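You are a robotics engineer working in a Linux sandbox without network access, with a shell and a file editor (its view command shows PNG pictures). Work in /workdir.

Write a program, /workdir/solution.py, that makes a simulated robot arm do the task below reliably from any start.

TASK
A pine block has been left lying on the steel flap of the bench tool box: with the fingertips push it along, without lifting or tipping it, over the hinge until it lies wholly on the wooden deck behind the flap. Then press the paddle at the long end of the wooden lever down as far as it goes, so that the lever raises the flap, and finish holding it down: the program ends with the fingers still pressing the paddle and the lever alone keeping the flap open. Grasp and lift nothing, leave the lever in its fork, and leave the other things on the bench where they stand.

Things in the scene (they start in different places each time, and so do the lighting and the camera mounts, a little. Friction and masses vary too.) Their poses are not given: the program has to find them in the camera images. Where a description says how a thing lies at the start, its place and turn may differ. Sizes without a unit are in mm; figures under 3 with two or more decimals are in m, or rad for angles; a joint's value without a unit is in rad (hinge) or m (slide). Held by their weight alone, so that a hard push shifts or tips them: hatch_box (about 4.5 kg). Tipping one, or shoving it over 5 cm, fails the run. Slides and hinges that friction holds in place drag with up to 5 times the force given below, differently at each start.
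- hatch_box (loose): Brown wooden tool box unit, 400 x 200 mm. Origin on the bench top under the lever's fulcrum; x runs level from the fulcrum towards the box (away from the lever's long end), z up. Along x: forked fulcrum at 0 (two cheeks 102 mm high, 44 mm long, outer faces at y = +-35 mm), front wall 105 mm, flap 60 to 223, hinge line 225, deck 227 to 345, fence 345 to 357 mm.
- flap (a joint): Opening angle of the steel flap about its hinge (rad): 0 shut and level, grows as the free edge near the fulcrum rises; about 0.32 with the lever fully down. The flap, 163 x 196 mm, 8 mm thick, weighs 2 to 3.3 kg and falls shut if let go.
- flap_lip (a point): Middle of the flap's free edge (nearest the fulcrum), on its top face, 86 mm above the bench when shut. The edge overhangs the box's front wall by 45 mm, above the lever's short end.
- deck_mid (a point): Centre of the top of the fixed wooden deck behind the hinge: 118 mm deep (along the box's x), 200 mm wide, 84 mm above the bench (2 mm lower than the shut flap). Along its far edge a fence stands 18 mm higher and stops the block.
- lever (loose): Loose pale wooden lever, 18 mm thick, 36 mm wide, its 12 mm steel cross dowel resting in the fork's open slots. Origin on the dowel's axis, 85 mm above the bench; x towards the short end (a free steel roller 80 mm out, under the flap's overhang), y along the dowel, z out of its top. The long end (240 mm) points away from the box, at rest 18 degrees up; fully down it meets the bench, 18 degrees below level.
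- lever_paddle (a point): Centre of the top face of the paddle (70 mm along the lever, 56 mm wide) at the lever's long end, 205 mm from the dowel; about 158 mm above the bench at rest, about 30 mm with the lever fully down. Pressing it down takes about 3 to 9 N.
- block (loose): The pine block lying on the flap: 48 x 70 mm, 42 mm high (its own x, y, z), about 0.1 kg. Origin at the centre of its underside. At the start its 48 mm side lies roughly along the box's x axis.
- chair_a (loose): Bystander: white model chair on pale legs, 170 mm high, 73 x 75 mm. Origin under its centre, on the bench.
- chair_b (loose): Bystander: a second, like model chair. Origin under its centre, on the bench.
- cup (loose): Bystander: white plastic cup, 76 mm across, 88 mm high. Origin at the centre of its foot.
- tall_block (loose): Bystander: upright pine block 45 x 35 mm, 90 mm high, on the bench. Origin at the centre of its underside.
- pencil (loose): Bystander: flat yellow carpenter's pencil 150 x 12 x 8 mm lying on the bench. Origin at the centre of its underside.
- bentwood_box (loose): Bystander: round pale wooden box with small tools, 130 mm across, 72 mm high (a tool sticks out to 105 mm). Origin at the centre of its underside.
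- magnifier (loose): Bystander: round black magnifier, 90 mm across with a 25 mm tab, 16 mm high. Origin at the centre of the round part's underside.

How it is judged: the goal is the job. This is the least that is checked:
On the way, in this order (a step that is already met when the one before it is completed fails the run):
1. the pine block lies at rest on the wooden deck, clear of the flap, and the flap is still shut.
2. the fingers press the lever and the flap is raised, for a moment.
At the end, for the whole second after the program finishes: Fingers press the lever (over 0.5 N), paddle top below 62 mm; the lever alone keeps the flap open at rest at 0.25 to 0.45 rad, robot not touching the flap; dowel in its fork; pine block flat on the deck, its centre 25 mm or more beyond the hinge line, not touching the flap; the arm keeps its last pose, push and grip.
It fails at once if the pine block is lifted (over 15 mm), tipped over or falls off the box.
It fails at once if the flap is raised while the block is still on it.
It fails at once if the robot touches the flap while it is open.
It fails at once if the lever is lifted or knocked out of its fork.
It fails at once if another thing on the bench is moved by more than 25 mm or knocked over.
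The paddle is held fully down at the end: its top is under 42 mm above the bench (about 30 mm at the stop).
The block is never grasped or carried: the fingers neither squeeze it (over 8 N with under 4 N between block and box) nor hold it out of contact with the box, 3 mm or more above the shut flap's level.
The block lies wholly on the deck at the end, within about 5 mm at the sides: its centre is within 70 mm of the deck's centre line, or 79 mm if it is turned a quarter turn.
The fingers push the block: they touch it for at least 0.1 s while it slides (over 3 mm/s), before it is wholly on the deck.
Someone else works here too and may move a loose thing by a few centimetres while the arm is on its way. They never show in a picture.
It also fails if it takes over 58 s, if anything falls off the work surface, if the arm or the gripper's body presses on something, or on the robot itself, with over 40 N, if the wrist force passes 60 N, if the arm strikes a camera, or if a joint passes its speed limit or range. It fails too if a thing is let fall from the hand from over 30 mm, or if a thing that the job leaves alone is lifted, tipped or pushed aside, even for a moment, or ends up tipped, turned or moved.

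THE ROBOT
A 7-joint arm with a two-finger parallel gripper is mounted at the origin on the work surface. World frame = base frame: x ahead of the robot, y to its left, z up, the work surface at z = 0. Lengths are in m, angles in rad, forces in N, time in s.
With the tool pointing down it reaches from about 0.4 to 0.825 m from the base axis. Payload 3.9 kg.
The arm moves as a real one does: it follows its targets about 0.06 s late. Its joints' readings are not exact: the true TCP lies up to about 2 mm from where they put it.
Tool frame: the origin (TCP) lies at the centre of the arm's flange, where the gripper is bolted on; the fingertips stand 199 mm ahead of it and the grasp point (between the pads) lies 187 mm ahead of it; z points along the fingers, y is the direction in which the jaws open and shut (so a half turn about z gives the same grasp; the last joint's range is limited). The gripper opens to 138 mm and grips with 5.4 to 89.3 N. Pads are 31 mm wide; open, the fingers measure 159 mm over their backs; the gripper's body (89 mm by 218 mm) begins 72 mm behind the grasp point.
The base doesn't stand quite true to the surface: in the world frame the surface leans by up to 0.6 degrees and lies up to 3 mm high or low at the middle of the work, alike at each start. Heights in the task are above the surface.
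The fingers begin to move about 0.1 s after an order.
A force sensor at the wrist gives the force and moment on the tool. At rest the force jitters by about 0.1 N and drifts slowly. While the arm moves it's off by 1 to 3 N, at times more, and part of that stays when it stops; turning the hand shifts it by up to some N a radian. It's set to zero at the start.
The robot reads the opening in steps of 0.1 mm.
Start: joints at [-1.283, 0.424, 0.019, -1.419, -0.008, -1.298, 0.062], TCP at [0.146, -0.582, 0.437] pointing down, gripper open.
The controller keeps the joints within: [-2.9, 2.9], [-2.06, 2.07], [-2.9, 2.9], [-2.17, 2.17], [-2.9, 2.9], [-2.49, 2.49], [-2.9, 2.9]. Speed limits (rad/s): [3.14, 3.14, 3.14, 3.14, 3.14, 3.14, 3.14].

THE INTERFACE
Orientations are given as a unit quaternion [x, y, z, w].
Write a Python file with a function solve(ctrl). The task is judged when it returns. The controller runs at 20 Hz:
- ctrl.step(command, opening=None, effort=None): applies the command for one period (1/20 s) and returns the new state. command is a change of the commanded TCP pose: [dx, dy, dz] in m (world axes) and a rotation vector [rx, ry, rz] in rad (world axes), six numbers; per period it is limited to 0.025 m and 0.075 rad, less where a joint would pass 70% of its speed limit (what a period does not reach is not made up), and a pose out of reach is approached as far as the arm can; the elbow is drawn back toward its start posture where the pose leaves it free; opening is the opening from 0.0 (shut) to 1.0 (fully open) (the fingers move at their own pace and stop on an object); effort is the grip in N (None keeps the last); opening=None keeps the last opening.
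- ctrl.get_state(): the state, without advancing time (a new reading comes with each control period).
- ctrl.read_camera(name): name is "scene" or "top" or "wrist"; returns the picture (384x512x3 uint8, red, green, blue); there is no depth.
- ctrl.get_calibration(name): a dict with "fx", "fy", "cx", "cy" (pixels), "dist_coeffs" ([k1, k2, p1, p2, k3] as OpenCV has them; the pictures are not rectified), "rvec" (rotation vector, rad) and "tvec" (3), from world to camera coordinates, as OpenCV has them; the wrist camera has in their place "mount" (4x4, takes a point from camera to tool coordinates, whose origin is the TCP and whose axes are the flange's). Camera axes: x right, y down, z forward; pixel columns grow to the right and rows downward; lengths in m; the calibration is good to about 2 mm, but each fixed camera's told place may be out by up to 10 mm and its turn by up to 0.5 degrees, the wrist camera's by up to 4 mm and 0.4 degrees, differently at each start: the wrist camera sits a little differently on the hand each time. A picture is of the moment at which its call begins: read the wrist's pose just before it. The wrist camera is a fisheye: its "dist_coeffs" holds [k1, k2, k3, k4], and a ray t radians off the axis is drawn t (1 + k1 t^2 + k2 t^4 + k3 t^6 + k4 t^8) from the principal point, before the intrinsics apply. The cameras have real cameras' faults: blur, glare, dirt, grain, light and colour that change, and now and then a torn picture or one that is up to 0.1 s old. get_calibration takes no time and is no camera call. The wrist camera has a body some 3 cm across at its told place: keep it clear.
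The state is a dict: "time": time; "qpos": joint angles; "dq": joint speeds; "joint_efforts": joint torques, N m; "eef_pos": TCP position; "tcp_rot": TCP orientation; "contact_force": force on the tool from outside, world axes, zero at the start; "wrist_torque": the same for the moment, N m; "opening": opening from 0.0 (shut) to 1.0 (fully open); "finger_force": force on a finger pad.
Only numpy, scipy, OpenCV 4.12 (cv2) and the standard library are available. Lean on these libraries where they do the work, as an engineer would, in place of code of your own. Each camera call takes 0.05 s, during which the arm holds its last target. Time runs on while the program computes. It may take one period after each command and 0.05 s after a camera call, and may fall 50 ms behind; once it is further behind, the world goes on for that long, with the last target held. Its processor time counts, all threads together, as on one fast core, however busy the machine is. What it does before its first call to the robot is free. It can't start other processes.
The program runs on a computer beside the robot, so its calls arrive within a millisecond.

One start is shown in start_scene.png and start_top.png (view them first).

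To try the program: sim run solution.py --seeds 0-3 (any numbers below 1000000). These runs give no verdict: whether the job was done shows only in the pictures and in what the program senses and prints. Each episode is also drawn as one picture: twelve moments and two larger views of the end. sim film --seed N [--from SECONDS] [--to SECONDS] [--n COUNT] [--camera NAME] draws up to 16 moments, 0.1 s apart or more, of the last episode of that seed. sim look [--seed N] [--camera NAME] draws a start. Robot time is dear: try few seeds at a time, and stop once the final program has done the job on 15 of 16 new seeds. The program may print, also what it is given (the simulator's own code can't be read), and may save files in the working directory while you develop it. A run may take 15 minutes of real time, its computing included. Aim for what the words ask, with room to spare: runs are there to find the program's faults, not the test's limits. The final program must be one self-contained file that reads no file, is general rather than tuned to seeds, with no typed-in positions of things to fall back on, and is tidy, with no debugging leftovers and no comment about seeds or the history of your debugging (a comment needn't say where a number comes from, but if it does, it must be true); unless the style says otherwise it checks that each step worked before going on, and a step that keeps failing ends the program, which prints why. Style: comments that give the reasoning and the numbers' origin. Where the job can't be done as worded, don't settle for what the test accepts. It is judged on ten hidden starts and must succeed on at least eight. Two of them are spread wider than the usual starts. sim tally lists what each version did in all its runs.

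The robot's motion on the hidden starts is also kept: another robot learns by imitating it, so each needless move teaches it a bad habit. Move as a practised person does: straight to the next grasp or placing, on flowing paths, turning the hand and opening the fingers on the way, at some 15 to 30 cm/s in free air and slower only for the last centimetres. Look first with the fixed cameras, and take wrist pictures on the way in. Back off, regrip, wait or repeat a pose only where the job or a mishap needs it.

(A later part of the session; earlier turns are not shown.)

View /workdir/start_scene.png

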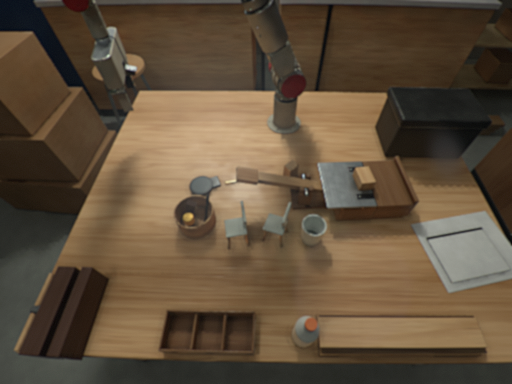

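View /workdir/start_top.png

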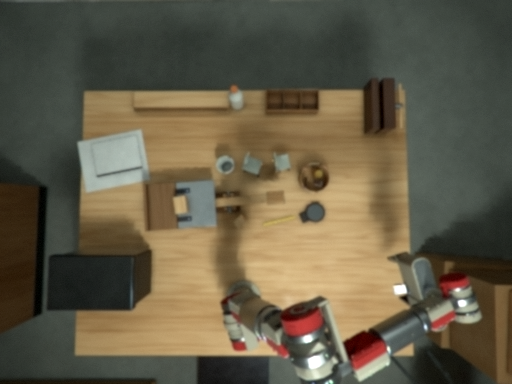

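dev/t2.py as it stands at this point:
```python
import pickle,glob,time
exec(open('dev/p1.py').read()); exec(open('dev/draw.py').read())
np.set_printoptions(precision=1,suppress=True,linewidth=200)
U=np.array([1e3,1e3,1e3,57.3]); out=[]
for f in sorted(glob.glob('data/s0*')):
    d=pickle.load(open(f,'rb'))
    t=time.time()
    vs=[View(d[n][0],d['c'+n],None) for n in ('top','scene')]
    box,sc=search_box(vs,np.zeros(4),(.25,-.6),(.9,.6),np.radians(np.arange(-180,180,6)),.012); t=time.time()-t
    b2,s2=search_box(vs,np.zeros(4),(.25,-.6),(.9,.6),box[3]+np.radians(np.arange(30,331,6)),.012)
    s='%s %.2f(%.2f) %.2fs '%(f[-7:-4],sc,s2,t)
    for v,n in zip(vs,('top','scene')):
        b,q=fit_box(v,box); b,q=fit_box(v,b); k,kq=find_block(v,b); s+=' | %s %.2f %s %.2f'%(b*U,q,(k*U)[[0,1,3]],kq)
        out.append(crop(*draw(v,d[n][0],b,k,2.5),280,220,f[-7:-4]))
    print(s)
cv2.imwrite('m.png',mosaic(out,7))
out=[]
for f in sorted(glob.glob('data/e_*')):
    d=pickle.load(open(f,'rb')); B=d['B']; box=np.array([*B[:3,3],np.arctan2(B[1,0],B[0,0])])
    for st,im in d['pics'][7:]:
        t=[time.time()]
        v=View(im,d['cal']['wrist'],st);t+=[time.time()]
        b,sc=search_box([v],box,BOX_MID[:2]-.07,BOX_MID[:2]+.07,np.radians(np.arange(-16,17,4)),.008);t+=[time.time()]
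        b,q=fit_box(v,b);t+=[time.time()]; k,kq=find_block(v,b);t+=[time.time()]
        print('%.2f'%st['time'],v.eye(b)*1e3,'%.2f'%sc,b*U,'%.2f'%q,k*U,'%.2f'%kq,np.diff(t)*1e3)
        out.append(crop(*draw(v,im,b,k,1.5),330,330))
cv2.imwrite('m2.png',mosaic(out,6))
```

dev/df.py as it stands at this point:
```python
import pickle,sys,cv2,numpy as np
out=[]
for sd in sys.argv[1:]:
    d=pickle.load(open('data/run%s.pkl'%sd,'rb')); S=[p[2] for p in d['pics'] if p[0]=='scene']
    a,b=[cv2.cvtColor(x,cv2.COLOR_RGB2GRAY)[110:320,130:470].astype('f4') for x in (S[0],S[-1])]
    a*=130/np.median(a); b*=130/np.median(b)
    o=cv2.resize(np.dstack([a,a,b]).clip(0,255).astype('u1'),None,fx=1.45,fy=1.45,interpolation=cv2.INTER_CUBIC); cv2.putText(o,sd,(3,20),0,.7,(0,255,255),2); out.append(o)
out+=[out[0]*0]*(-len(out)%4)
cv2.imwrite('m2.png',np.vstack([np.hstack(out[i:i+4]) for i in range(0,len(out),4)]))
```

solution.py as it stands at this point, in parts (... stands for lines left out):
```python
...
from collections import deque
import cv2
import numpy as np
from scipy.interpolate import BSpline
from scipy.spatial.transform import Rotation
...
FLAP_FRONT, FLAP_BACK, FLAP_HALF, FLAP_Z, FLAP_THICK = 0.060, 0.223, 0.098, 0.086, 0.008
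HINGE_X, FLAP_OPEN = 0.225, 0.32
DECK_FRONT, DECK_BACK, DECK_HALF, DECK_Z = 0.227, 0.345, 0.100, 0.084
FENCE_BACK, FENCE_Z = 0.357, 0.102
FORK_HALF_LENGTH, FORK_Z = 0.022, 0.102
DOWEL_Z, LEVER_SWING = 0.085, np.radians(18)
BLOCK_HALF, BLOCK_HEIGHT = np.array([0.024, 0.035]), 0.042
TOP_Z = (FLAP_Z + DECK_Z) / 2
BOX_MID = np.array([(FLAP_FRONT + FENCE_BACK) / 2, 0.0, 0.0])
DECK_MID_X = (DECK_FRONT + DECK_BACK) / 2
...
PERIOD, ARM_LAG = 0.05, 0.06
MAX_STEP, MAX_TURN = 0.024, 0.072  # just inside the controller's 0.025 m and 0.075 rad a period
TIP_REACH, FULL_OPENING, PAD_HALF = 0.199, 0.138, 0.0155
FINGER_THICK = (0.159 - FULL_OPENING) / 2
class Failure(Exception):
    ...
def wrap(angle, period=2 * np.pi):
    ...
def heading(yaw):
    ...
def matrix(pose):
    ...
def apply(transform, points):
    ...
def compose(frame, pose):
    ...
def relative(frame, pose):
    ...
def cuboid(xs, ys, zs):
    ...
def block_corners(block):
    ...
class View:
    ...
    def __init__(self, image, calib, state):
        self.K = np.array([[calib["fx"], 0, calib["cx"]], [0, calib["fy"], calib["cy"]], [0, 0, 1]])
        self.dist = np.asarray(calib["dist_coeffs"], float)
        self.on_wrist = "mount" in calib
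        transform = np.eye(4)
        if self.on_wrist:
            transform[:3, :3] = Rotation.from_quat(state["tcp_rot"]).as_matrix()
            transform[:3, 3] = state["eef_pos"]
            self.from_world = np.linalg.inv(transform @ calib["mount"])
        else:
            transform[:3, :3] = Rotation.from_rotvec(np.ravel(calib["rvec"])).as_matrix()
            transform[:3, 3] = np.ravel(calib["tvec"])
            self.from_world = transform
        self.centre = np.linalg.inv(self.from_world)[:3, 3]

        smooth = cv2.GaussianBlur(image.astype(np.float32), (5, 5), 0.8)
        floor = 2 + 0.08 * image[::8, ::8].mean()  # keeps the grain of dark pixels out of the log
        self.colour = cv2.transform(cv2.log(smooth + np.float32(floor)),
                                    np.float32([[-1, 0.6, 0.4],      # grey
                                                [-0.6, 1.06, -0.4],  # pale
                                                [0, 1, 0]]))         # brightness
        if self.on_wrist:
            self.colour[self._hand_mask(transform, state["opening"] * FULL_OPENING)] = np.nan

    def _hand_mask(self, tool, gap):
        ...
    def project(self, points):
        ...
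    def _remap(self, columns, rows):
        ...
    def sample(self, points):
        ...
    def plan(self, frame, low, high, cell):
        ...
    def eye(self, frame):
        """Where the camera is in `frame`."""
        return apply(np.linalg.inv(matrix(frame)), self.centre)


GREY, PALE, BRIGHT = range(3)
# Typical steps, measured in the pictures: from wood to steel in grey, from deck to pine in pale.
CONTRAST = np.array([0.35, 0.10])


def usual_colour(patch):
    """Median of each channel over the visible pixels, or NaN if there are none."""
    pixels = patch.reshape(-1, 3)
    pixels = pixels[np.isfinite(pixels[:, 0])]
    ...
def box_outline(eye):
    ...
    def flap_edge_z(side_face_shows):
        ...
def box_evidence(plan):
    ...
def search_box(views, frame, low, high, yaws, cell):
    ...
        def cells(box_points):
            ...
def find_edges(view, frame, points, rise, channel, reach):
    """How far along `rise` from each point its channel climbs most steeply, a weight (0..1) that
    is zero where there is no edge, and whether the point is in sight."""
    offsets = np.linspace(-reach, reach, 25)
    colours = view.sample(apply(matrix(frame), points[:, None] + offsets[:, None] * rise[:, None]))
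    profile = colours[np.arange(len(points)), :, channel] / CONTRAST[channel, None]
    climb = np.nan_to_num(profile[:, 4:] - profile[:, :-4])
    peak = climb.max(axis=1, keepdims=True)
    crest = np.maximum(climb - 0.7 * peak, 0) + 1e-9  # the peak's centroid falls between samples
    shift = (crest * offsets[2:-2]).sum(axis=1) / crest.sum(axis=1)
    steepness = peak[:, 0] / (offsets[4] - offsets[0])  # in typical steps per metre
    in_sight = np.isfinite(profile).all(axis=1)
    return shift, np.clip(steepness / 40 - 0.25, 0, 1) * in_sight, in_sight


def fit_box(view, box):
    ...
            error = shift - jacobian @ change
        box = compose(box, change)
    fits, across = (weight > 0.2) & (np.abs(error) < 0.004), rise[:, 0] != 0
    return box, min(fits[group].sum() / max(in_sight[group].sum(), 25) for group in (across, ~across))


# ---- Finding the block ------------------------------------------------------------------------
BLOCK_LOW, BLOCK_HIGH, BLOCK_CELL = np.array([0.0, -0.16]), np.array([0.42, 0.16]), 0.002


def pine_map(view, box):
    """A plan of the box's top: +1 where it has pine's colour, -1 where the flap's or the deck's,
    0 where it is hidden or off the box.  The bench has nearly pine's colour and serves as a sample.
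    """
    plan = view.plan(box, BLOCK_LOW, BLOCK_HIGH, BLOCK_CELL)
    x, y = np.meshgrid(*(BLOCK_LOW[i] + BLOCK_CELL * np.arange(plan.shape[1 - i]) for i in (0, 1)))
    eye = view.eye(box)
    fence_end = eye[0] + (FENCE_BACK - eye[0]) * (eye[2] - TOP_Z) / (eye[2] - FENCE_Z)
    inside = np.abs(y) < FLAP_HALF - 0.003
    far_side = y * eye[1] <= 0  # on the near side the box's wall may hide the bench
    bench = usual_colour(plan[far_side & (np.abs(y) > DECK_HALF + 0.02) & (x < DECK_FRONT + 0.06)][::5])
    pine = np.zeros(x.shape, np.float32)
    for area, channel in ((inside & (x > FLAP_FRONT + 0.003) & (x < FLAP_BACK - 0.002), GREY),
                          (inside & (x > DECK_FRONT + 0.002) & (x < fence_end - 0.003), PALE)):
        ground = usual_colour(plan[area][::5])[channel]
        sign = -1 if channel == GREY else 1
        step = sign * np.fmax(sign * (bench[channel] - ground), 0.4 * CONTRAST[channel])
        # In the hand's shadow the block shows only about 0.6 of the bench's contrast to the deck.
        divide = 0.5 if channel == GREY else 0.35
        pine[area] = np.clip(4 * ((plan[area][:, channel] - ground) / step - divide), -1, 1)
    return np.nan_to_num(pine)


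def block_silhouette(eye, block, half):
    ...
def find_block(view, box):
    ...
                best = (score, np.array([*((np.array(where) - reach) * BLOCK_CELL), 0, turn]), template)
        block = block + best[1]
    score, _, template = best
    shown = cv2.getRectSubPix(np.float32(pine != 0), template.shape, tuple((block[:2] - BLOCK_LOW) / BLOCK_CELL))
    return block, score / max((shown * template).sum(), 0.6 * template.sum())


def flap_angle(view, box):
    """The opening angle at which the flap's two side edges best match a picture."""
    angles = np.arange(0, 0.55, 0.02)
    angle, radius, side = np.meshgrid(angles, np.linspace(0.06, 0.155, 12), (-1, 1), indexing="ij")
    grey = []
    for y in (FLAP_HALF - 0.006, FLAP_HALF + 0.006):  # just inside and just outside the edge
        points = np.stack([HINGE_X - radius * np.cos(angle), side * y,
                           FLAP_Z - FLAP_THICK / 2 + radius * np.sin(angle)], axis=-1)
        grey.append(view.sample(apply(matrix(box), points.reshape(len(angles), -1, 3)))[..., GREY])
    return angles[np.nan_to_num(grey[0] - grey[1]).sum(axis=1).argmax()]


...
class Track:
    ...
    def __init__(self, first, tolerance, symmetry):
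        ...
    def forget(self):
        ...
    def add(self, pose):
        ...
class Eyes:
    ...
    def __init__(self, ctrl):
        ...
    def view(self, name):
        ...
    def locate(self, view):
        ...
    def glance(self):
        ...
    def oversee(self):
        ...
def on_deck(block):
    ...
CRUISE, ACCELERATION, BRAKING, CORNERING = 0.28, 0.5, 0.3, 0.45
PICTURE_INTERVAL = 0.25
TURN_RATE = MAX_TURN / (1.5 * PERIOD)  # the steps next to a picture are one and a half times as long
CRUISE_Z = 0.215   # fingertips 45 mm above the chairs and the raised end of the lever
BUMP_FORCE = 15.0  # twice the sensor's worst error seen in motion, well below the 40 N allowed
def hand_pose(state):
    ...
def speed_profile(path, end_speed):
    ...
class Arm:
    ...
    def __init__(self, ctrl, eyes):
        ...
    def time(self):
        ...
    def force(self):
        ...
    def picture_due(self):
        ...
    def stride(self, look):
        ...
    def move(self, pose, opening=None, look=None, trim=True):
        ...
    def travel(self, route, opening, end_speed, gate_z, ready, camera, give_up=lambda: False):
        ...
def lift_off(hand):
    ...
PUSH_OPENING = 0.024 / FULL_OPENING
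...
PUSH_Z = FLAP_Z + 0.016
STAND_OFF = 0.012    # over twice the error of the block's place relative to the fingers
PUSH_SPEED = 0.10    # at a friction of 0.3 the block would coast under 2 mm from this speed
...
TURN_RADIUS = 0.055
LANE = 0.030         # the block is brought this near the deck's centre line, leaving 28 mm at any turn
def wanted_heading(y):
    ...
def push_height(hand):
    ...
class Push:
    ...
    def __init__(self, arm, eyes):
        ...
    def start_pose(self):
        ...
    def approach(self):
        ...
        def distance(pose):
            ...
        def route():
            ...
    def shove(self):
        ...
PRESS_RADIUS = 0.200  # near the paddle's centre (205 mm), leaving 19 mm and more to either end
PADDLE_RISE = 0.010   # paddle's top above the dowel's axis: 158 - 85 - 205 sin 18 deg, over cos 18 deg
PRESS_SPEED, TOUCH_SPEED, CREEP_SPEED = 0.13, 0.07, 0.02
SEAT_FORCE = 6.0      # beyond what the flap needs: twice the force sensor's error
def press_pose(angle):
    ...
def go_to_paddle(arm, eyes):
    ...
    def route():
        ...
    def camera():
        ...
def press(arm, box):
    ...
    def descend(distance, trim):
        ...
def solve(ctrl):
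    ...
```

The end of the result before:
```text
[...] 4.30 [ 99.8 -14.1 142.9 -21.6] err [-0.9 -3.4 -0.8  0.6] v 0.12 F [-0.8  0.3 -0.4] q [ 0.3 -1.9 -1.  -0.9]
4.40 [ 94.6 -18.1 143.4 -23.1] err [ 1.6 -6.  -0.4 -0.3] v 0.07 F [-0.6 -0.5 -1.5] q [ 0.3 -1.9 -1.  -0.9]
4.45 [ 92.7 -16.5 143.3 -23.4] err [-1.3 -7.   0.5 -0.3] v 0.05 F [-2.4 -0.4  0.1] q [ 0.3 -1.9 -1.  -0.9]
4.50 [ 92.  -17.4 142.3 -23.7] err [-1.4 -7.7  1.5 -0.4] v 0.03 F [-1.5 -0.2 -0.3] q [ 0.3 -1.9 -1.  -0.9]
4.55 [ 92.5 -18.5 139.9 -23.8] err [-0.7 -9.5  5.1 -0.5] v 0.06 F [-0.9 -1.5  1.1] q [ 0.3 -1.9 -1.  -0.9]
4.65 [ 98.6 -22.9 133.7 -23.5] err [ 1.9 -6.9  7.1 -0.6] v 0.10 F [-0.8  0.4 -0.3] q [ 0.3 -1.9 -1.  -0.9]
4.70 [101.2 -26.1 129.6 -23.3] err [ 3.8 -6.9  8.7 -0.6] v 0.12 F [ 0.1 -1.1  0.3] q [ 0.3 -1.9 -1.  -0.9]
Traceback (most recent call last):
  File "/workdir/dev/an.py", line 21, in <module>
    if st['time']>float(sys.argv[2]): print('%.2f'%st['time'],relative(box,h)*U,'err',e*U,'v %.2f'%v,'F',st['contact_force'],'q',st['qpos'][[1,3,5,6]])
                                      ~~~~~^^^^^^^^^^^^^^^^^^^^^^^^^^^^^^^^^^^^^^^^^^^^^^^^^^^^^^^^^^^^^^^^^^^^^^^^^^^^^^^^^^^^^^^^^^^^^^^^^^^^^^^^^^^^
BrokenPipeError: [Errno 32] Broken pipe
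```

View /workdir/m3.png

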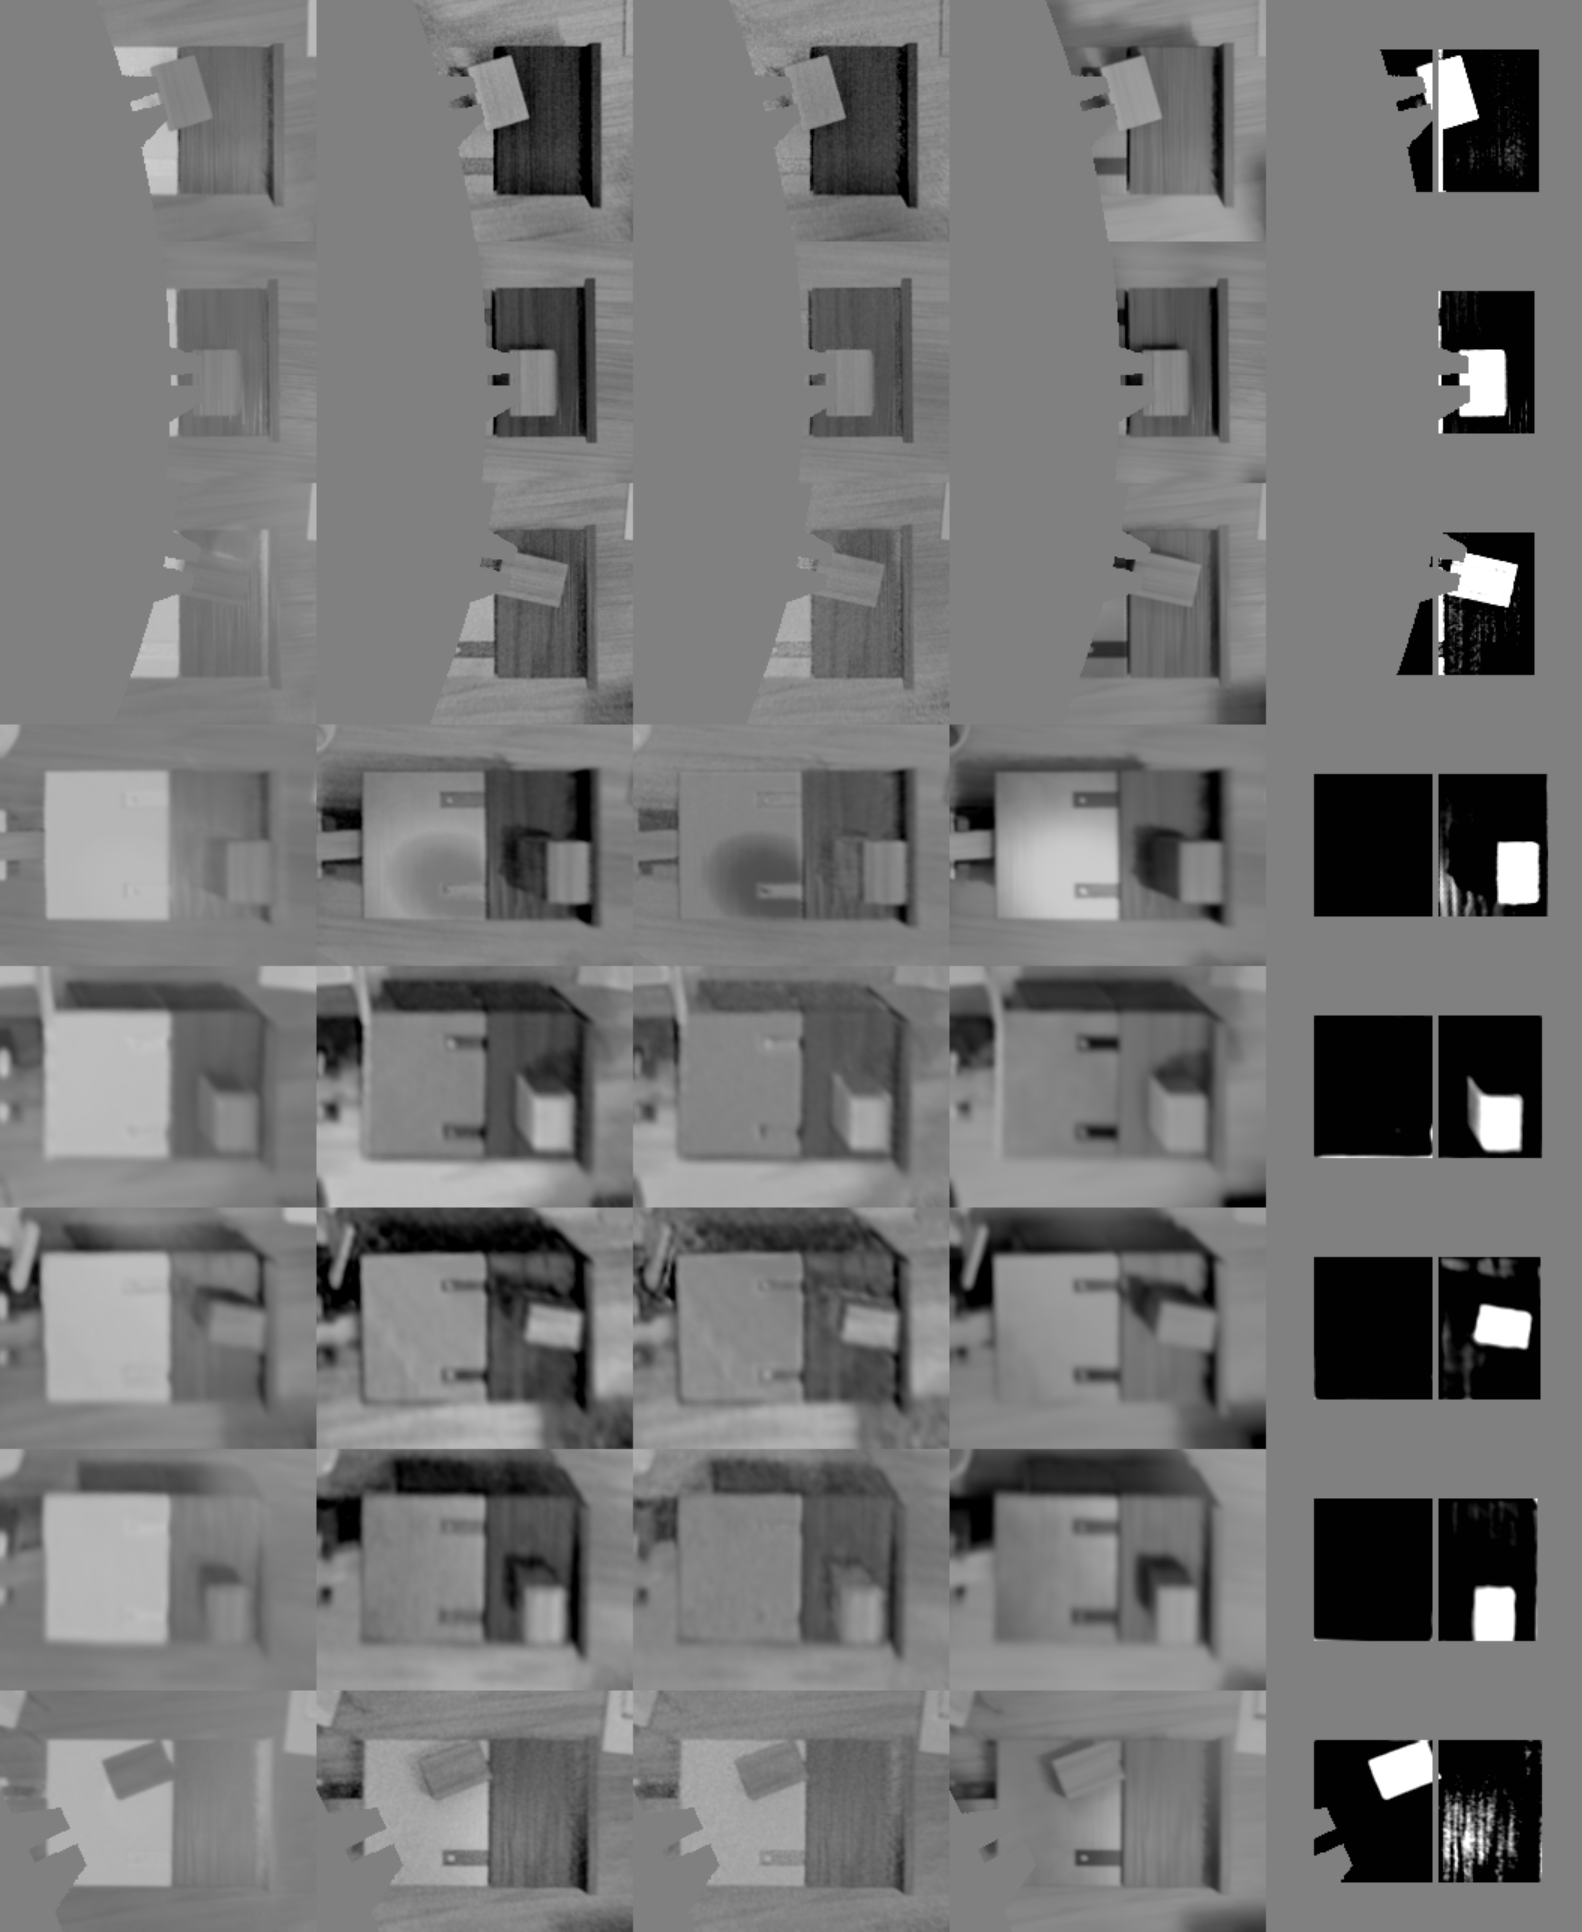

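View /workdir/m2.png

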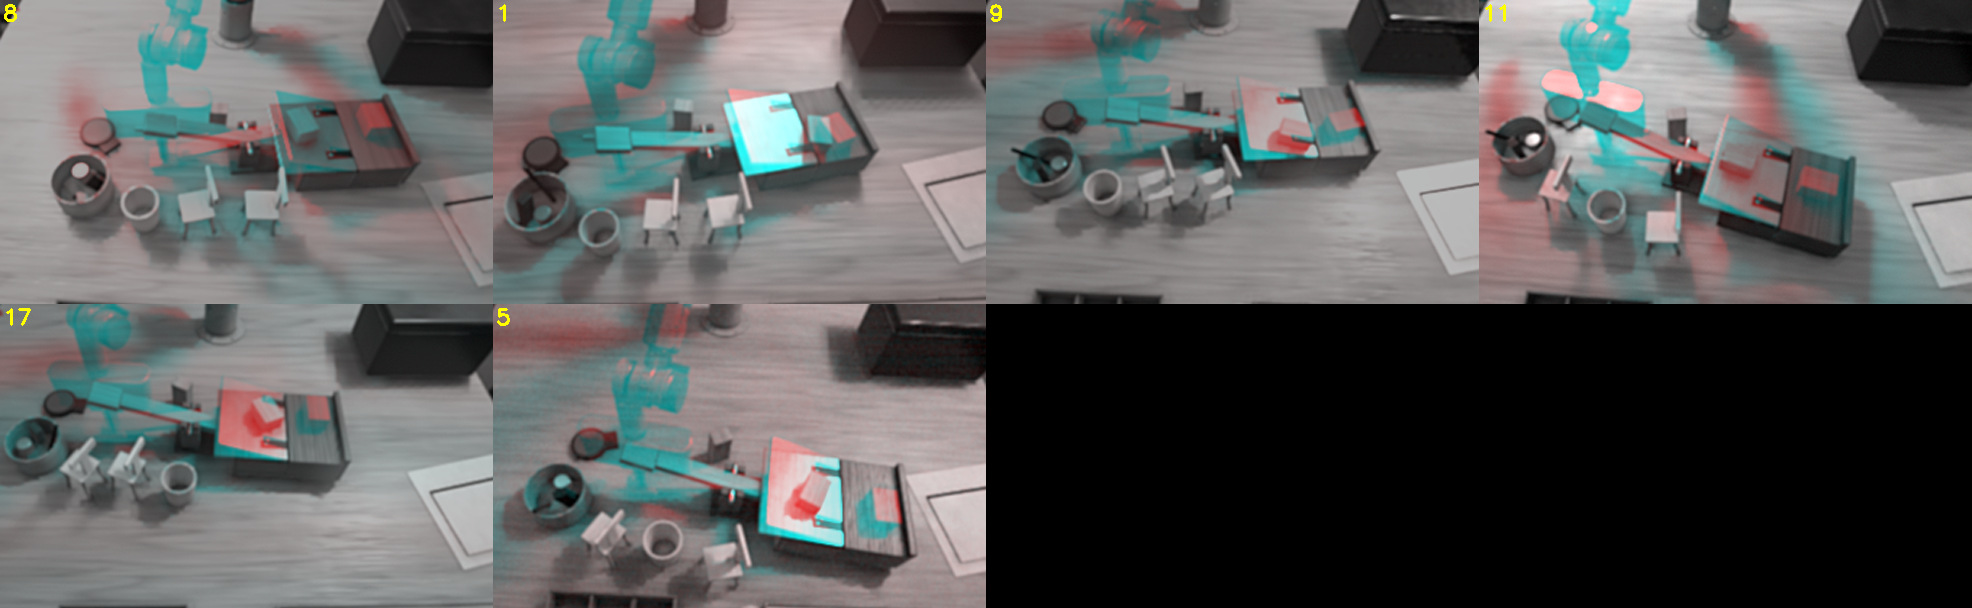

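```bash
cd /workdir; python3 - <<'E'
s=open('dev/p1.py').read()
def sub(a,b,new):
    global s
    i=s.index(a); j=s.index(b,i) if b else len(s); s=s[:i]+new+s[j:]
s=s.replace("[-0.6, 1.06, -0.4],  # pale","[-0.6, 1.02, -0.4],  # pale")
s=s.replace("CONTRAST = np.array([0.35, 0.10])","CONTRAST = np.array([0.35, 0.08])")
s=s.replace("    in_sight = np.isfinite(profile).all(axis=1)\n","    in_sight = np.isfinite(profile[:, 7:-7]).all(axis=1)\n")
sub('def pine_map','def flap_angle','''def block_evidence(view, box):
    """A plan of the box's top in three layers.

    The first is +1 where the top has pine's colour, -1 where the flap's or the deck's, 0 where it
    is hidden or off the box; the bench has nearly pine's colour and serves as a sample.  The other
    two are the cosine and sine of twice the direction of any edge, whichever way its colours step.
    """
    plan = view.plan(box, BLOCK_LOW, BLOCK_HIGH, BLOCK_CELL)
    x, y = np.meshgrid(*(BLOCK_LOW[i] + BLOCK_CELL * np.arange(plan.shape[1 - i]) for i in (0, 1)))
    eye = view.eye(box)
    fence_end = eye[0] + (FENCE_BACK - eye[0]) * (eye[2] - TOP_Z) / (eye[2] - FENCE_Z)
    inside = np.abs(y) < FLAP_HALF - 0.003
    far_side = y * eye[1] <= 0  # on the near side the box's wall may hide the bench
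    bench = usual_colour(plan[far_side & (np.abs(y) > DECK_HALF + 0.02) & (x < DECK_MID_X)][::5])
    pine = np.zeros(x.shape, np.float32)
    for area, channel, sign in ((inside & (x > FLAP_FRONT + 0.003) & (x < FLAP_BACK - 0.002), GREY, -1),
                                (inside & (x > DECK_FRONT + 0.002) & (x < fence_end - 0.003), PALE, 1)):
        ground = usual_colour(plan[area][::5])[channel]
        step = sign * np.fmax(sign * (bench[channel] - ground), 0.5 * CONTRAST[channel])
        pine[area] = np.clip(4 * ((plan[area][:, channel] - ground) / step - 0.45), -1, 1)

    smooth = cv2.GaussianBlur(plan / np.float32([0.35, 0.15, 0.5]), (5, 5), 1.0)  # in typical steps
    along, across = cv2.Sobel(smooth, -1, 1, 0) / 8, cv2.Sobel(smooth, -1, 0, 1) / 8
    xx, yy, xy = (cv2.transform(product, np.ones((1, 3))) for product in (along ** 2, across ** 2, along * across))
    strength = xx + yy + 0.1 ** 2
    return np.nan_to_num(np.dstack([pine, (xx - yy) / strength, 2 * xy / strength]))


def block_template(corners, half, side_weight):
    """The block in block_evidence's three layers, from its corners on the plan (in cells from the
    template's middle).  The layers are scaled so that a perfect top face scores 1."""
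    def fill(layer, points, value):
        cv2.fillConvexPoly(layer, cv2.convexHull(np.rint(16 * (points + half)).astype(np.int32)), value, shift=4)

    area = np.zeros((2 * half + 1, 2 * half + 1), np.float32)
    top = corners[[1, 3, 7, 5]]
    fill(area, corners, side_weight)
    fill(area, top, 1.0)
    edges = np.zeros((*area.shape, 2), np.float32)
    for start, end in zip(top, np.roll(top, 1, axis=0)):
        normal = np.arctan2(*(end - start)[::-1]) + np.pi / 2
        ends = np.rint(16 * (np.array([start, end]) + half)).astype(int)
        cv2.line(edges, *ends.tolist(), heading(2 * normal).tolist(), shift=4)
    return np.dstack([0.5 * area / (area == 1).sum(), 0.5 * edges / edges.any(axis=2).sum()]).astype(np.float32)


def find_block(view, box):
    """The block's pose on the box, and how well it matches (<= 1).

    Its top face decides: the shaded sides can be as brown as the deck, so they count for less.
    On the plan, the top face is enlarged by `zoom` about the spot below the camera.
    """
    evidence, eye = block_evidence(view, box), view.eye(box)
    zoom = (eye[2] - TOP_Z) / (eye[2] - TOP_Z - BLOCK_HEIGHT)

    def match(image, origin, cell, block, turns, half, side_weight):
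        best = (None, -np.inf)
        for yaw in block[3] + np.radians(turns):
            corners = block_corners([*block[:3], yaw])[:, :2]
            corners[1::2] = eye[:2] + zoom * (corners[1::2] - eye[:2])
            template = block_template((corners - corners[1::2].mean(axis=0)) / cell, half, side_weight)
            _, score, _, where = cv2.minMaxLoc(cv2.matchTemplate(image, template, cv2.TM_CCORR))
            if score > best[1]:
                top = origin + cell * (np.array(where) + half)
                best = (np.array([*(eye[:2] + (top - eye[:2]) / zoom), TOP_Z, yaw]), score)
        return best

    # The top face alone over the whole box at half resolution, then the whole block close by.
    block, score = match(cv2.pyrDown(evidence), BLOCK_LOW, 2 * BLOCK_CELL, np.array([*eye[:2], TOP_Z, 0]),
                         np.arange(-90, 90, 10), 15, 0.0)
    half = 40
    for turns, reach in ((np.arange(-8, 9, 4), 6), (np.arange(-3, 4, 1.5), 2)):
        middle = np.rint((eye[:2] + zoom * (block[:2] - eye[:2]) - BLOCK_LOW) / BLOCK_CELL)
        size, corner = 2 * (half + reach) + 1, middle - half - reach
        window = cv2.warpAffine(evidence, np.column_stack([np.eye(2), -corner]), (size, size))
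        block, score = match(window, BLOCK_LOW + BLOCK_CELL * corner, BLOCK_CELL, block, turns, half, 0.3)
    return block, score


''')
s=s.replace("BLOCK_LOW, BLOCK_HIGH, BLOCK_CELL = np.array([0.0, -0.16]), np.array([0.42, 0.16]), 0.002","BLOCK_LOW, BLOCK_HIGH, BLOCK_CELL = np.array([0.0, -0.17]), np.array([0.44, 0.17]), 0.002")
open('dev/p1.py','w').write(s)
E
cat dev/p1.py dev/p2.py > solution.py
cat > dev/t5.py <<'E'
import pickle,sys,time
exec(open('solution.py').read()); exec(open('dev/draw.py').read())
np.set_printoptions(precision=0,suppress=True,linewidth=220)
U=np.array([1e3,1e3,1e3,57.3])
for sd in sys.argv[1:]:
    d=pickle.load(open('data/run%s.pkl'%sd,'rb')); ev=d['ev']; print('==',sd,[round(e[2],1) for e in ev])
    P=[p for p in d['pics'] if p[3] is not None]
    ref=[p for p in d['poses'] if p[0]<ev[0][2]-.6][-1][2]
    for n,st,im,res in P:
        t=time.time(); v=View(im,d['cal'][n],st); b,q=fit_box(v,ref); k,kq=find_block(v,b); t=time.time()-t
        e=v.eye(b)
        print('%.1f %s'%(st['time'],n[0]),'sl %.1f'%(np.linalg.norm(e[:2]-k[:2])/(e[2]-TOP_Z)),relative(ref,b)*U,'%.2f'%q,(k*U)[[0,1,3]],'%.2f'%kq,'%.0fms'%(t*1e3))
E
python3 dev/t5.py 9 17 1 8 > o.txt; pr -2 -t -w 150 -l 200 o.txt; python3 dev/t2.py | head -20
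```

```text
== 9 [5.0, 6.9, 9.7, 12.4]						   8.6 w sl 1.7 [-3. -3. -0. -1.] 0.66 [289.  23.   0.] 0.46 167ms
2.3 w sl 1.1 [-4. -3. -0.  0.] 0.69 [181. -53.	73.] 0.20 232ms		   8.9 w sl 1.9 [-3. -3. -0. -1.] 0.65 [288.  25.   3.] 0.40 161ms
2.5 w sl 0.9 [-6. -3.  0.  0.] 0.41 [185. -53.	72.] 0.23 167ms		   == 1 [4.2, 5.7, 8.4, 11.2]
2.8 w sl 0.7 [14. -1. -0.  4.] 0.51 [181. -53.	73.] 0.37 167ms		   2.2 w sl 1.3 [ 4. -3. -0. -0.] 0.64 [236. -42. -18.] 0.92 166ms
3.0 w sl 0.3 [-4. -2. -1.  1.] 0.41 [183. -52.	69.] 0.60 175ms		   2.5 w sl 1.1 [ 4. -2. -0.  0.] 0.60 [236. -42. -18.] 0.96 156ms
3.3 w sl 0.1 [-0. -1.  1.  0.] 0.67 [178. -52.	70.] 0.82 169ms		   2.7 w sl 0.8 [ 2. -1.  0. -0.] 0.71 [238. -40. -18.] 0.94 162ms
3.5 w sl 0.3 [ 1. -0. -0.  0.] 0.82 [178. -52.	69.] 0.80 164ms		   3.0 w sl 0.6 [ 0. -0. -0.  0.] 0.64 [238. -41. -18.] 0.94 192ms
3.8 w sl 0.3 [ 1. -0. -1.  0.] 0.95 [177. -52.	69.] 0.77 169ms		   3.2 w sl 0.4 [-2. -0.  0.  0.] 0.35 [239. -41. -16.] 0.90 228ms
4.0 w sl 0.2 [ 0.  1. -0. -0.] 0.77 [178. -52.	69.] 0.84 205ms		   3.5 w sl 0.1 [-8.  1.  1. -0.] 0.47 [244. -40. -16.] 0.85 227ms
4.3 w sl 0.0 [-0. -1.  0.  0.] 0.69 [178. -52.	68.] 0.83 199ms		   3.7 w sl 0.0 [-11.	1.   1.	 -0.] 0.60 [247. -42. -16.] 0.84 249ms
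4.5 w sl 0.1 [-0. -1.  0.  0.] 0.65 [178. -52.	66.] 0.81 184ms		   4.0 w sl 0.1 [-11.	1.   1.	 -0.] 0.49 [248. -42. -18.] 0.81 166ms
4.8 w sl 0.1 [ 0. -1.  0.  0.] 0.67 [178. -52.	69.] 0.82 171ms		   4.2 w sl 0.2 [-10.	0.   1.	 -0.] 0.64 [247. -41. -16.] 0.68 166ms
5.0 w sl 0.1 [ 0. -1.  0.  0.] 0.62 [177. -52.	69.] 0.74 171ms		   4.5 w sl 0.2 [-6.  2.  1. -0.] 0.32 [242. -41. -16.] 0.67 169ms
5.3 w sl 0.1 [ 0. -1.  0.  0.] 0.60 [179. -53.	69.] 0.69 178ms		   4.7 w sl 0.2 [-9.  0.  1. -0.] 0.53 [245. -42. -15.] 0.63 162ms
5.5 w sl 0.2 [ 0. -1. -0.  0.] 0.66 [180. -54.	70.] 0.66 164ms		   5.0 w sl 0.2 [-8.  1.  1. -0.] 0.59 [248. -42. -14.] 0.63 218ms
5.8 w sl 0.2 [ 2. -2. -0.  0.] 0.53 [185. -56.	82.] 0.66 175ms		   5.2 w sl 0.2 [-5.  1.  1. -0.] 0.28 [252. -44. -12.] 0.64 163ms
6.0 w sl 0.2 [	1. -17.	  0.   5.] 0.13 [196. -55. -90.] 0.61 161ms	   5.5 w sl 0.2 [-6.  1.  1. -0.] 0.40 [261. -48.   3.] 0.64 151ms
6.3 w sl 0.2 [-7. -2.  1.  1.] 0.45 [229. -51. -70.] 0.58 160ms		   5.7 w sl 0.2 [ 1.  3.  0. -0.] 1.00 [271. -48.  10.] 0.68 146ms
6.5 w sl 0.2 [-8. -1.  1.  1.] 0.51 [264. -43. -70.] 0.58 163ms		   6.0 w sl 0.1 [ 0.  2. -0. -0.] 1.00 [278. -43.  12.] 0.83 148ms
6.8 w sl 0.2 [-0. -1.  1.  1.] 0.15 [284. -36. -76.] 0.60 165ms		   6.2 w sl 0.0 [ 1.  1.  0. -0.] 0.98 [277. -42.  12.] 0.92 158ms
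7.0 w sl 0.1 [-1. -0.  1.  0.] 0.32 [293. -33. -80.] 0.65 163ms		   6.5 w sl 0.1 [-7.  0.  1. -0.] 0.17 [285. -43.  10.] 0.90 150ms
7.3 w sl 0.0 [ 1. -1.  1.  0.] 0.28 [292. -33. -80.] 0.73 164ms		   6.7 w sl 0.3 [ 0.  1.  1. -0.] 1.00 [278. -42.  10.] 0.89 169ms
7.5 w sl 0.1 [ 4. -0. -1.  0.] 0.87 [290. -33. -79.] 0.76 165ms		   7.0 w sl 0.5 [ 0.  1.  1. -0.] 0.94 [277. -42.  10.] 0.90 156ms
7.8 w sl 0.3 [ 2. -1.  0.  0.] 0.89 [291. -32. -80.] 0.73 176ms		   7.2 w sl 0.7 [ 0.  0.  2. -1.] 0.93 [276. -43.  10.] 0.95 149ms
8.1 w sl 0.4 [ 0. -1.  1.  0.] 0.73 [290. -32. -80.] 0.60 166ms		   7.5 s sl 0.8 [-1. -8. -0. -0.] 0.77 [278. -40.  12.] 0.79 148ms
8.3 w sl 0.6 [-1. -2.  2.  0.] 0.80 [290. -31. -80.] 0.15 163ms		   7.7 w sl 1.2 [ 3.  1.  0. -1.] 0.76 [277. -43.  10.] 0.91 183ms
8.6 w sl 1.0 [-3. -3.  2. -0.] 0.61 [ 344. -117.  -71.] 0.15 205ms	   8.0 w sl 1.4 [ 6. -1.  0. -0.] 0.84 [275. -42.  10.] 0.84 158ms
8.8 s sl 0.9 [ 6.  1. -0.  2.] 0.79 [291. -31. -80.] 0.58 167ms		   8.2 w sl 1.6 [ 7. -4.  0. -0.] 0.71 [275. -43.   9.] 0.72 161ms
9.1 w sl 0.5 [-2. -2.  0.  0.] 0.57 [  25. -117.   58.] 0.05 176ms	   == 8 [4.5, 6.7, 9.4, 12.1]
9.3 w sl 1.6 [-2. -3.  0.  0.] 0.66 [290. -32. -80.] 0.37 172ms		   2.8 w sl 0.9 [-1. -1. -0. -0.] 0.77 [119.  11.  14.] 0.85 187ms
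9.6 w sl 1.8 [-1. -3. -0.  0.] 0.65 [291. -33. -83.] 0.29 175ms		   3.0 w sl 0.7 [ 0. -1. -0.  0.] 0.87 [119.  12.  15.] 0.82 165ms
== 17 [4.5, 6.2, 8.9, 11.7]						   3.3 w sl 0.5 [ 0. -1. -0.  0.] 0.92 [119.  10.  14.] 0.84 161ms
2.4 w sl 1.1 [ 6.  3. -0.  2.] 0.57 [176.  10.	28.] 0.84 186ms		   3.5 w sl 0.3 [ 0.  0.  0. -0.] 1.00 [119.  11.  14.] 0.83 165ms
2.6 w sl 0.9 [-0. -3. -0. -0.] 0.50 [174.  12.	26.] 0.80 179ms		   3.8 w sl 0.1 [-0.  0.  0. -0.] 1.00 [118.  11.  13.] 0.86 154ms
2.9 w sl 0.7 [ 0. -2. -0.  0.] 0.56 [175.  10.	26.] 0.77 182ms		   4.0 w sl 0.1 [-1.  2.  0. -0.] 1.00 [119.  11.  14.] 0.85 158ms
3.1 w sl 0.5 [ 0. -1. -1. -0.] 0.59 [175.  10.	29.] 0.74 176ms		   4.3 w sl 0.1 [-1.  2. -0. -1.] 1.00 [120.  11.  16.] 0.84 165ms
3.4 w sl 0.3 [-0.  0. -0.  0.] 0.70 [176.  11.	26.] 0.76 184ms		   4.5 w sl 0.1 [-1.  2.  1. -1.] 1.00 [120.  11.  14.] 0.73 154ms
3.6 w sl 0.2 [ 1.  1. -0. -0.] 0.67 [175.   9.	25.] 0.78 185ms		   4.8 w sl 0.2 [-1.  3.  1. -1.] 1.00 [119.  10.  14.] 0.62 165ms
3.9 w sl 0.0 [ 1.  4. -1. -0.] 0.67 [176.  10.	28.] 0.88 174ms		   5.0 w sl 0.2 [-1.  3.  1. -1.] 1.00 [125.  12.  13.] 0.60 167ms
4.1 w sl 0.1 [ 1.  4. -1. -0.] 0.74 [175.  11.	28.] 0.87 190ms		   5.3 w sl 0.2 [-0.  3.  1. -1.] 1.00 [147.  16.   4.] 0.60 169ms
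4.4 w sl 0.1 [ 1.  5. -0. -1.] 0.69 [176.  10.	26.] 0.77 184ms		   5.5 w sl 0.2 [-1.  4.  1. -1.] 1.00 [177.  19.   0.] 0.61 191ms
4.6 w sl 0.1 [ 1.  5. -0. -1.] 0.63 [176.  11.	26.] 0.77 167ms		   5.8 w sl 0.2 [ 0.  4.  0. -1.] 1.00 [198.  17.   0.] 0.66 165ms
4.9 w sl 0.2 [ 1.  5. -0. -1.] 0.69 [180.  12.	28.] 0.69 227ms		   6.0 w sl 0.2 [-0.  4.  1. -1.] 0.79 [219.  15.   0.] 0.51 166ms
5.1 w sl 0.2 [ 1.  6. -1. -1.] 0.79 [192.  18.	22.] 0.70 152ms		   6.3 w sl 0.2 [-0.  5.  1. -1.] 0.90 [251.  15.   0.] 0.47 163ms
5.4 w sl 0.2 [ 0.  5. -0. -1.] 0.62 [212.  22.	 8.] 0.63 157ms		   6.5 w sl 0.2 [ 3.  6.  1. -1.] 1.00 [271.  17.   0.] 0.46 163ms
5.6 w sl 0.2 [-8.  3. -0. -0.] 0.56 [252.  29.	 0.] 0.65 159ms		   6.8 w sl 0.2 [-1.  7.  1. -1.] 0.92 [290.  15.   0.] 0.46 155ms
5.9 w sl 0.2 [ 0.  5. -0. -1.] 0.79 [270.  29.	 0.] 0.70 163ms		   7.0 w sl 0.1 [-1.  5.  0. -0.] 1.00 [288.  15.   0.] 0.66 162ms
6.1 w sl 0.2 [-1.  3. -0. -0.] 0.94 [286.  25.	 0.] 0.71 157ms		   7.3 w sl 0.1 [-0.  6.  0. -1.] 1.00 [288.  15.   0.] 0.85 174ms
6.4 w sl 0.2 [-2.  2.  0.  0.] 0.68 [295.  24.	 0.] 0.74 168ms		   7.5 w sl 0.2 [-1.  5.  0. -1.] 1.00 [287.  15.   0.] 0.89 194ms
6.6 w sl 0.1 [ 0.  6. -1. -1.] 1.00 [292.  25.	 2.] 0.87 169ms		   7.8 w sl 0.4 [-11.	9.   2.	 -3.] 1.00 [287.  15.	0.] 0.83 253ms
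6.9 w sl 0.1 [-0.  6. -1. -1.] 0.74 [291.  24.	 0.] 0.87 175ms		   8.0 w sl 0.6 [-2.  4.  1. -1.] 1.00 [288.  16.   0.] 0.82 213ms
7.1 w sl 0.3 [-1.  4. -1. -1.] 0.97 [291.  25.	 0.] 0.86 172ms		   8.3 w sl 0.8 [-3.  3.  1. -1.] 1.00 [287.  15.   0.] 0.80 149ms
7.4 w sl 0.5 [-2.  3. -0. -1.] 0.83 [291.  25.	-2.] 0.81 164ms		   8.5 s sl 1.0 [ -7. -11.  -0.	 -0.] 0.62 [288.  14.  -1.] 0.61 166ms
7.6 w sl 0.7 [-3.  1.  1. -1.] 0.83 [291.  25.	-2.] 0.77 182ms		   8.8 w sl 1.4 [-1.  0. -0. -1.] 0.84 [286.  17.   0.] 0.72 154ms
7.9 w sl 0.9 [-4. -1.  0. -1.] 0.93 [290.  24.	-2.] 0.70 174ms		   9.0 w sl 1.6 [-1. -1. -0. -1.] 0.69 [283.  15.   0.] 0.70 158ms
8.1 s sl 0.9 [ 1. -5. -0.  0.] 0.64 [290.  26.	-1.] 0.65 169ms		   9.3 w sl 1.8 [-0. -0. -0. -1.] 0.70 [276.  15.   1.] 0.70 172ms
8.4 w sl 1.5 [-3. -3. -0. -1.] 0.67 [291.  25.	 0.] 0.56 174ms
000 0.77(0.67) 0.75s  | [518.4  55.2   0.   77. ] 0.67 [120.8  26.   21.5] 0.44 | [486.9  63.5   0.   75.6] 0.58 [116.5  13.   20. ] 0.69
001 0.84(0.70) 0.66s  | [507.5 -29.8  -0.   99.5] 0.61 [241.8 -39.5 -17.5] 0.82 | [517.3 -40.5   0.   99.5] 0.73 [238.9 -38.1 -16. ] 0.82
002 0.82(0.58) 0.61s  | [558.2 -71.9   0.   77.7] 0.56 [124.1 -42.5 -50. ] 0.70 | [548.8 -69.1  -0.   78.3] 0.69 [124.3 -40.2 -52.5] 0.86
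003 0.77(0.67) 0.67s  | [468.8   9.6  -0.   90. ] 0.52 [249.3  21.6 -68.5] 0.82 | [478.4  18.4  -0.   91. ] 0.44 [244.8  26.9 -67.5] 0.86
004 0.84(0.64) 0.65s  | [512.4 -99.9   0.   77.3] 0.85 [238.1  12.3 -74. ] 0.69 | [499.8 -99.1   0.   76.6] 0.54 [241.1   9.  -74. ] 0.77
005 0.85(0.61) 0.64s  | [618.    0.    0.   83.7] 0.64 [166.   -3.7 -21. ] 0.64 | [611.2   2.7   0.   83. ] 0.34 [160.   -8.7 -24. ] 0.70
006 0.77(0.63) 0.72s  | [582.3 -51.2   0.   83.9] 0.58 [155.7  -2.  -31. ] 0.63 | [587.1 -47.2   0.   84.9] 0.56 [158.9  -5.4 -30. ] 0.78
007 0.88(0.73) 0.63s  | [566.9  65.5   0.   83.2] 0.63 [157.2  -7.3 -56. ] 0.60 | [555.9  77.1   0.   81.3] 0.91 [156.  -12.7 -55.5] 0.90
008 0.78(0.65) 0.73s  | [479.2  12.4   0.   94.8] 0.39 [120.3  12.4  15. ] 0.72 | [487.3  13.   -0.   94.6] 0.81 [120.5  10.6  12.5] 0.87
009 0.74(0.59) 0.63s  | [482.  -13.4   0.   94.9] 0.66 [182.9 -54.5  68.5] 0.61 | [467.7  -8.5   0.   96.6] 0.59 [178.  -52.1  66. ] 0.77
010 0.87(0.66) 0.93s  | [543.8 -61.3  -0.   79.1] 0.62 [148.2  27.3  62.5] 0.70 | [538.5 -51.9   0.   78.9] 0.60 [147.5  18.3  67.5] 0.72
011 0.77(0.59) 0.71s  | [532.3 -59.    0.   76.7] 0.93 [113.2  12.5 -96.5] 0.51 | [534.8 -64.8   0.   76.3] 0.89 [115.8   9.6 -95.5] 0.82
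012 0.82(0.66) 0.65s  | [550.8  30.7   0.   79.6] 0.46 [201.4  37.5  51.5] 0.60 | [557.4  22.3  -0.   79.6] 0.86 [201.5  26.3 -40. ] 0.61
013 0.74(0.60) 0.63s  | [468.4  36.6   0.   82.8] 0.40 [188.2 -27.6  -4.5] 0.47 | [453.1  34.9   0.   82.4] 0.71 [179.4 -26.1 -16. ] 0.83
014 0.85(0.61) 0.65s  | [577.9 -74.7   0.   98.1] 0.63 [174.  -48.  -17.5] 0.65 | [579.2 -76.9  -0.   97.9] 0.86 [173.7 -46.5 -16. ] 0.85
015 0.86(0.62) 0.62s  | [559.6 -23.7   0.   76.1] 0.62 [156.5  42.    0. ] 0.56 | [561.6 -30.5   0.   76.4] 0.88 [160.2  26.1   1. ] 0.64
016 0.81(0.55) 0.63s  | [ 554.9 -152.5    0.    84.3] 0.74 [124.3 -34.5 -83.5] 0.56 | [ 568.4 -137.7   -0.    84.8] 0.98 [122.9 -38.3 -77.5] 0.83
017 0.81(0.60) 0.65s  | [419.2 -87.2   0.   84.7] 0.64 [177.8  11.8  27.5] 0.63 | [434.  -90.3  -0.   85.4] 0.73 [174.6  13.4  27.5] 0.87
018 0.84(0.66) 0.65s  | [562.4  48.    0.   76.9] 0.96 [182.4 -36.2  10. ] 0.64 | [566.6  48.4   0.   77.3] 1.00 [179.6 -39.1  10. ] 0.87
019 0.82(0.58) 0.63s  | [526.4 -87.7   0.   78.1] 0.51 [153.2 -25.1 -21.5] 0.52 | [510.8 -92.2   0.   77.9] 0.87 [154.  -26.1 -20. ] 0.89
```

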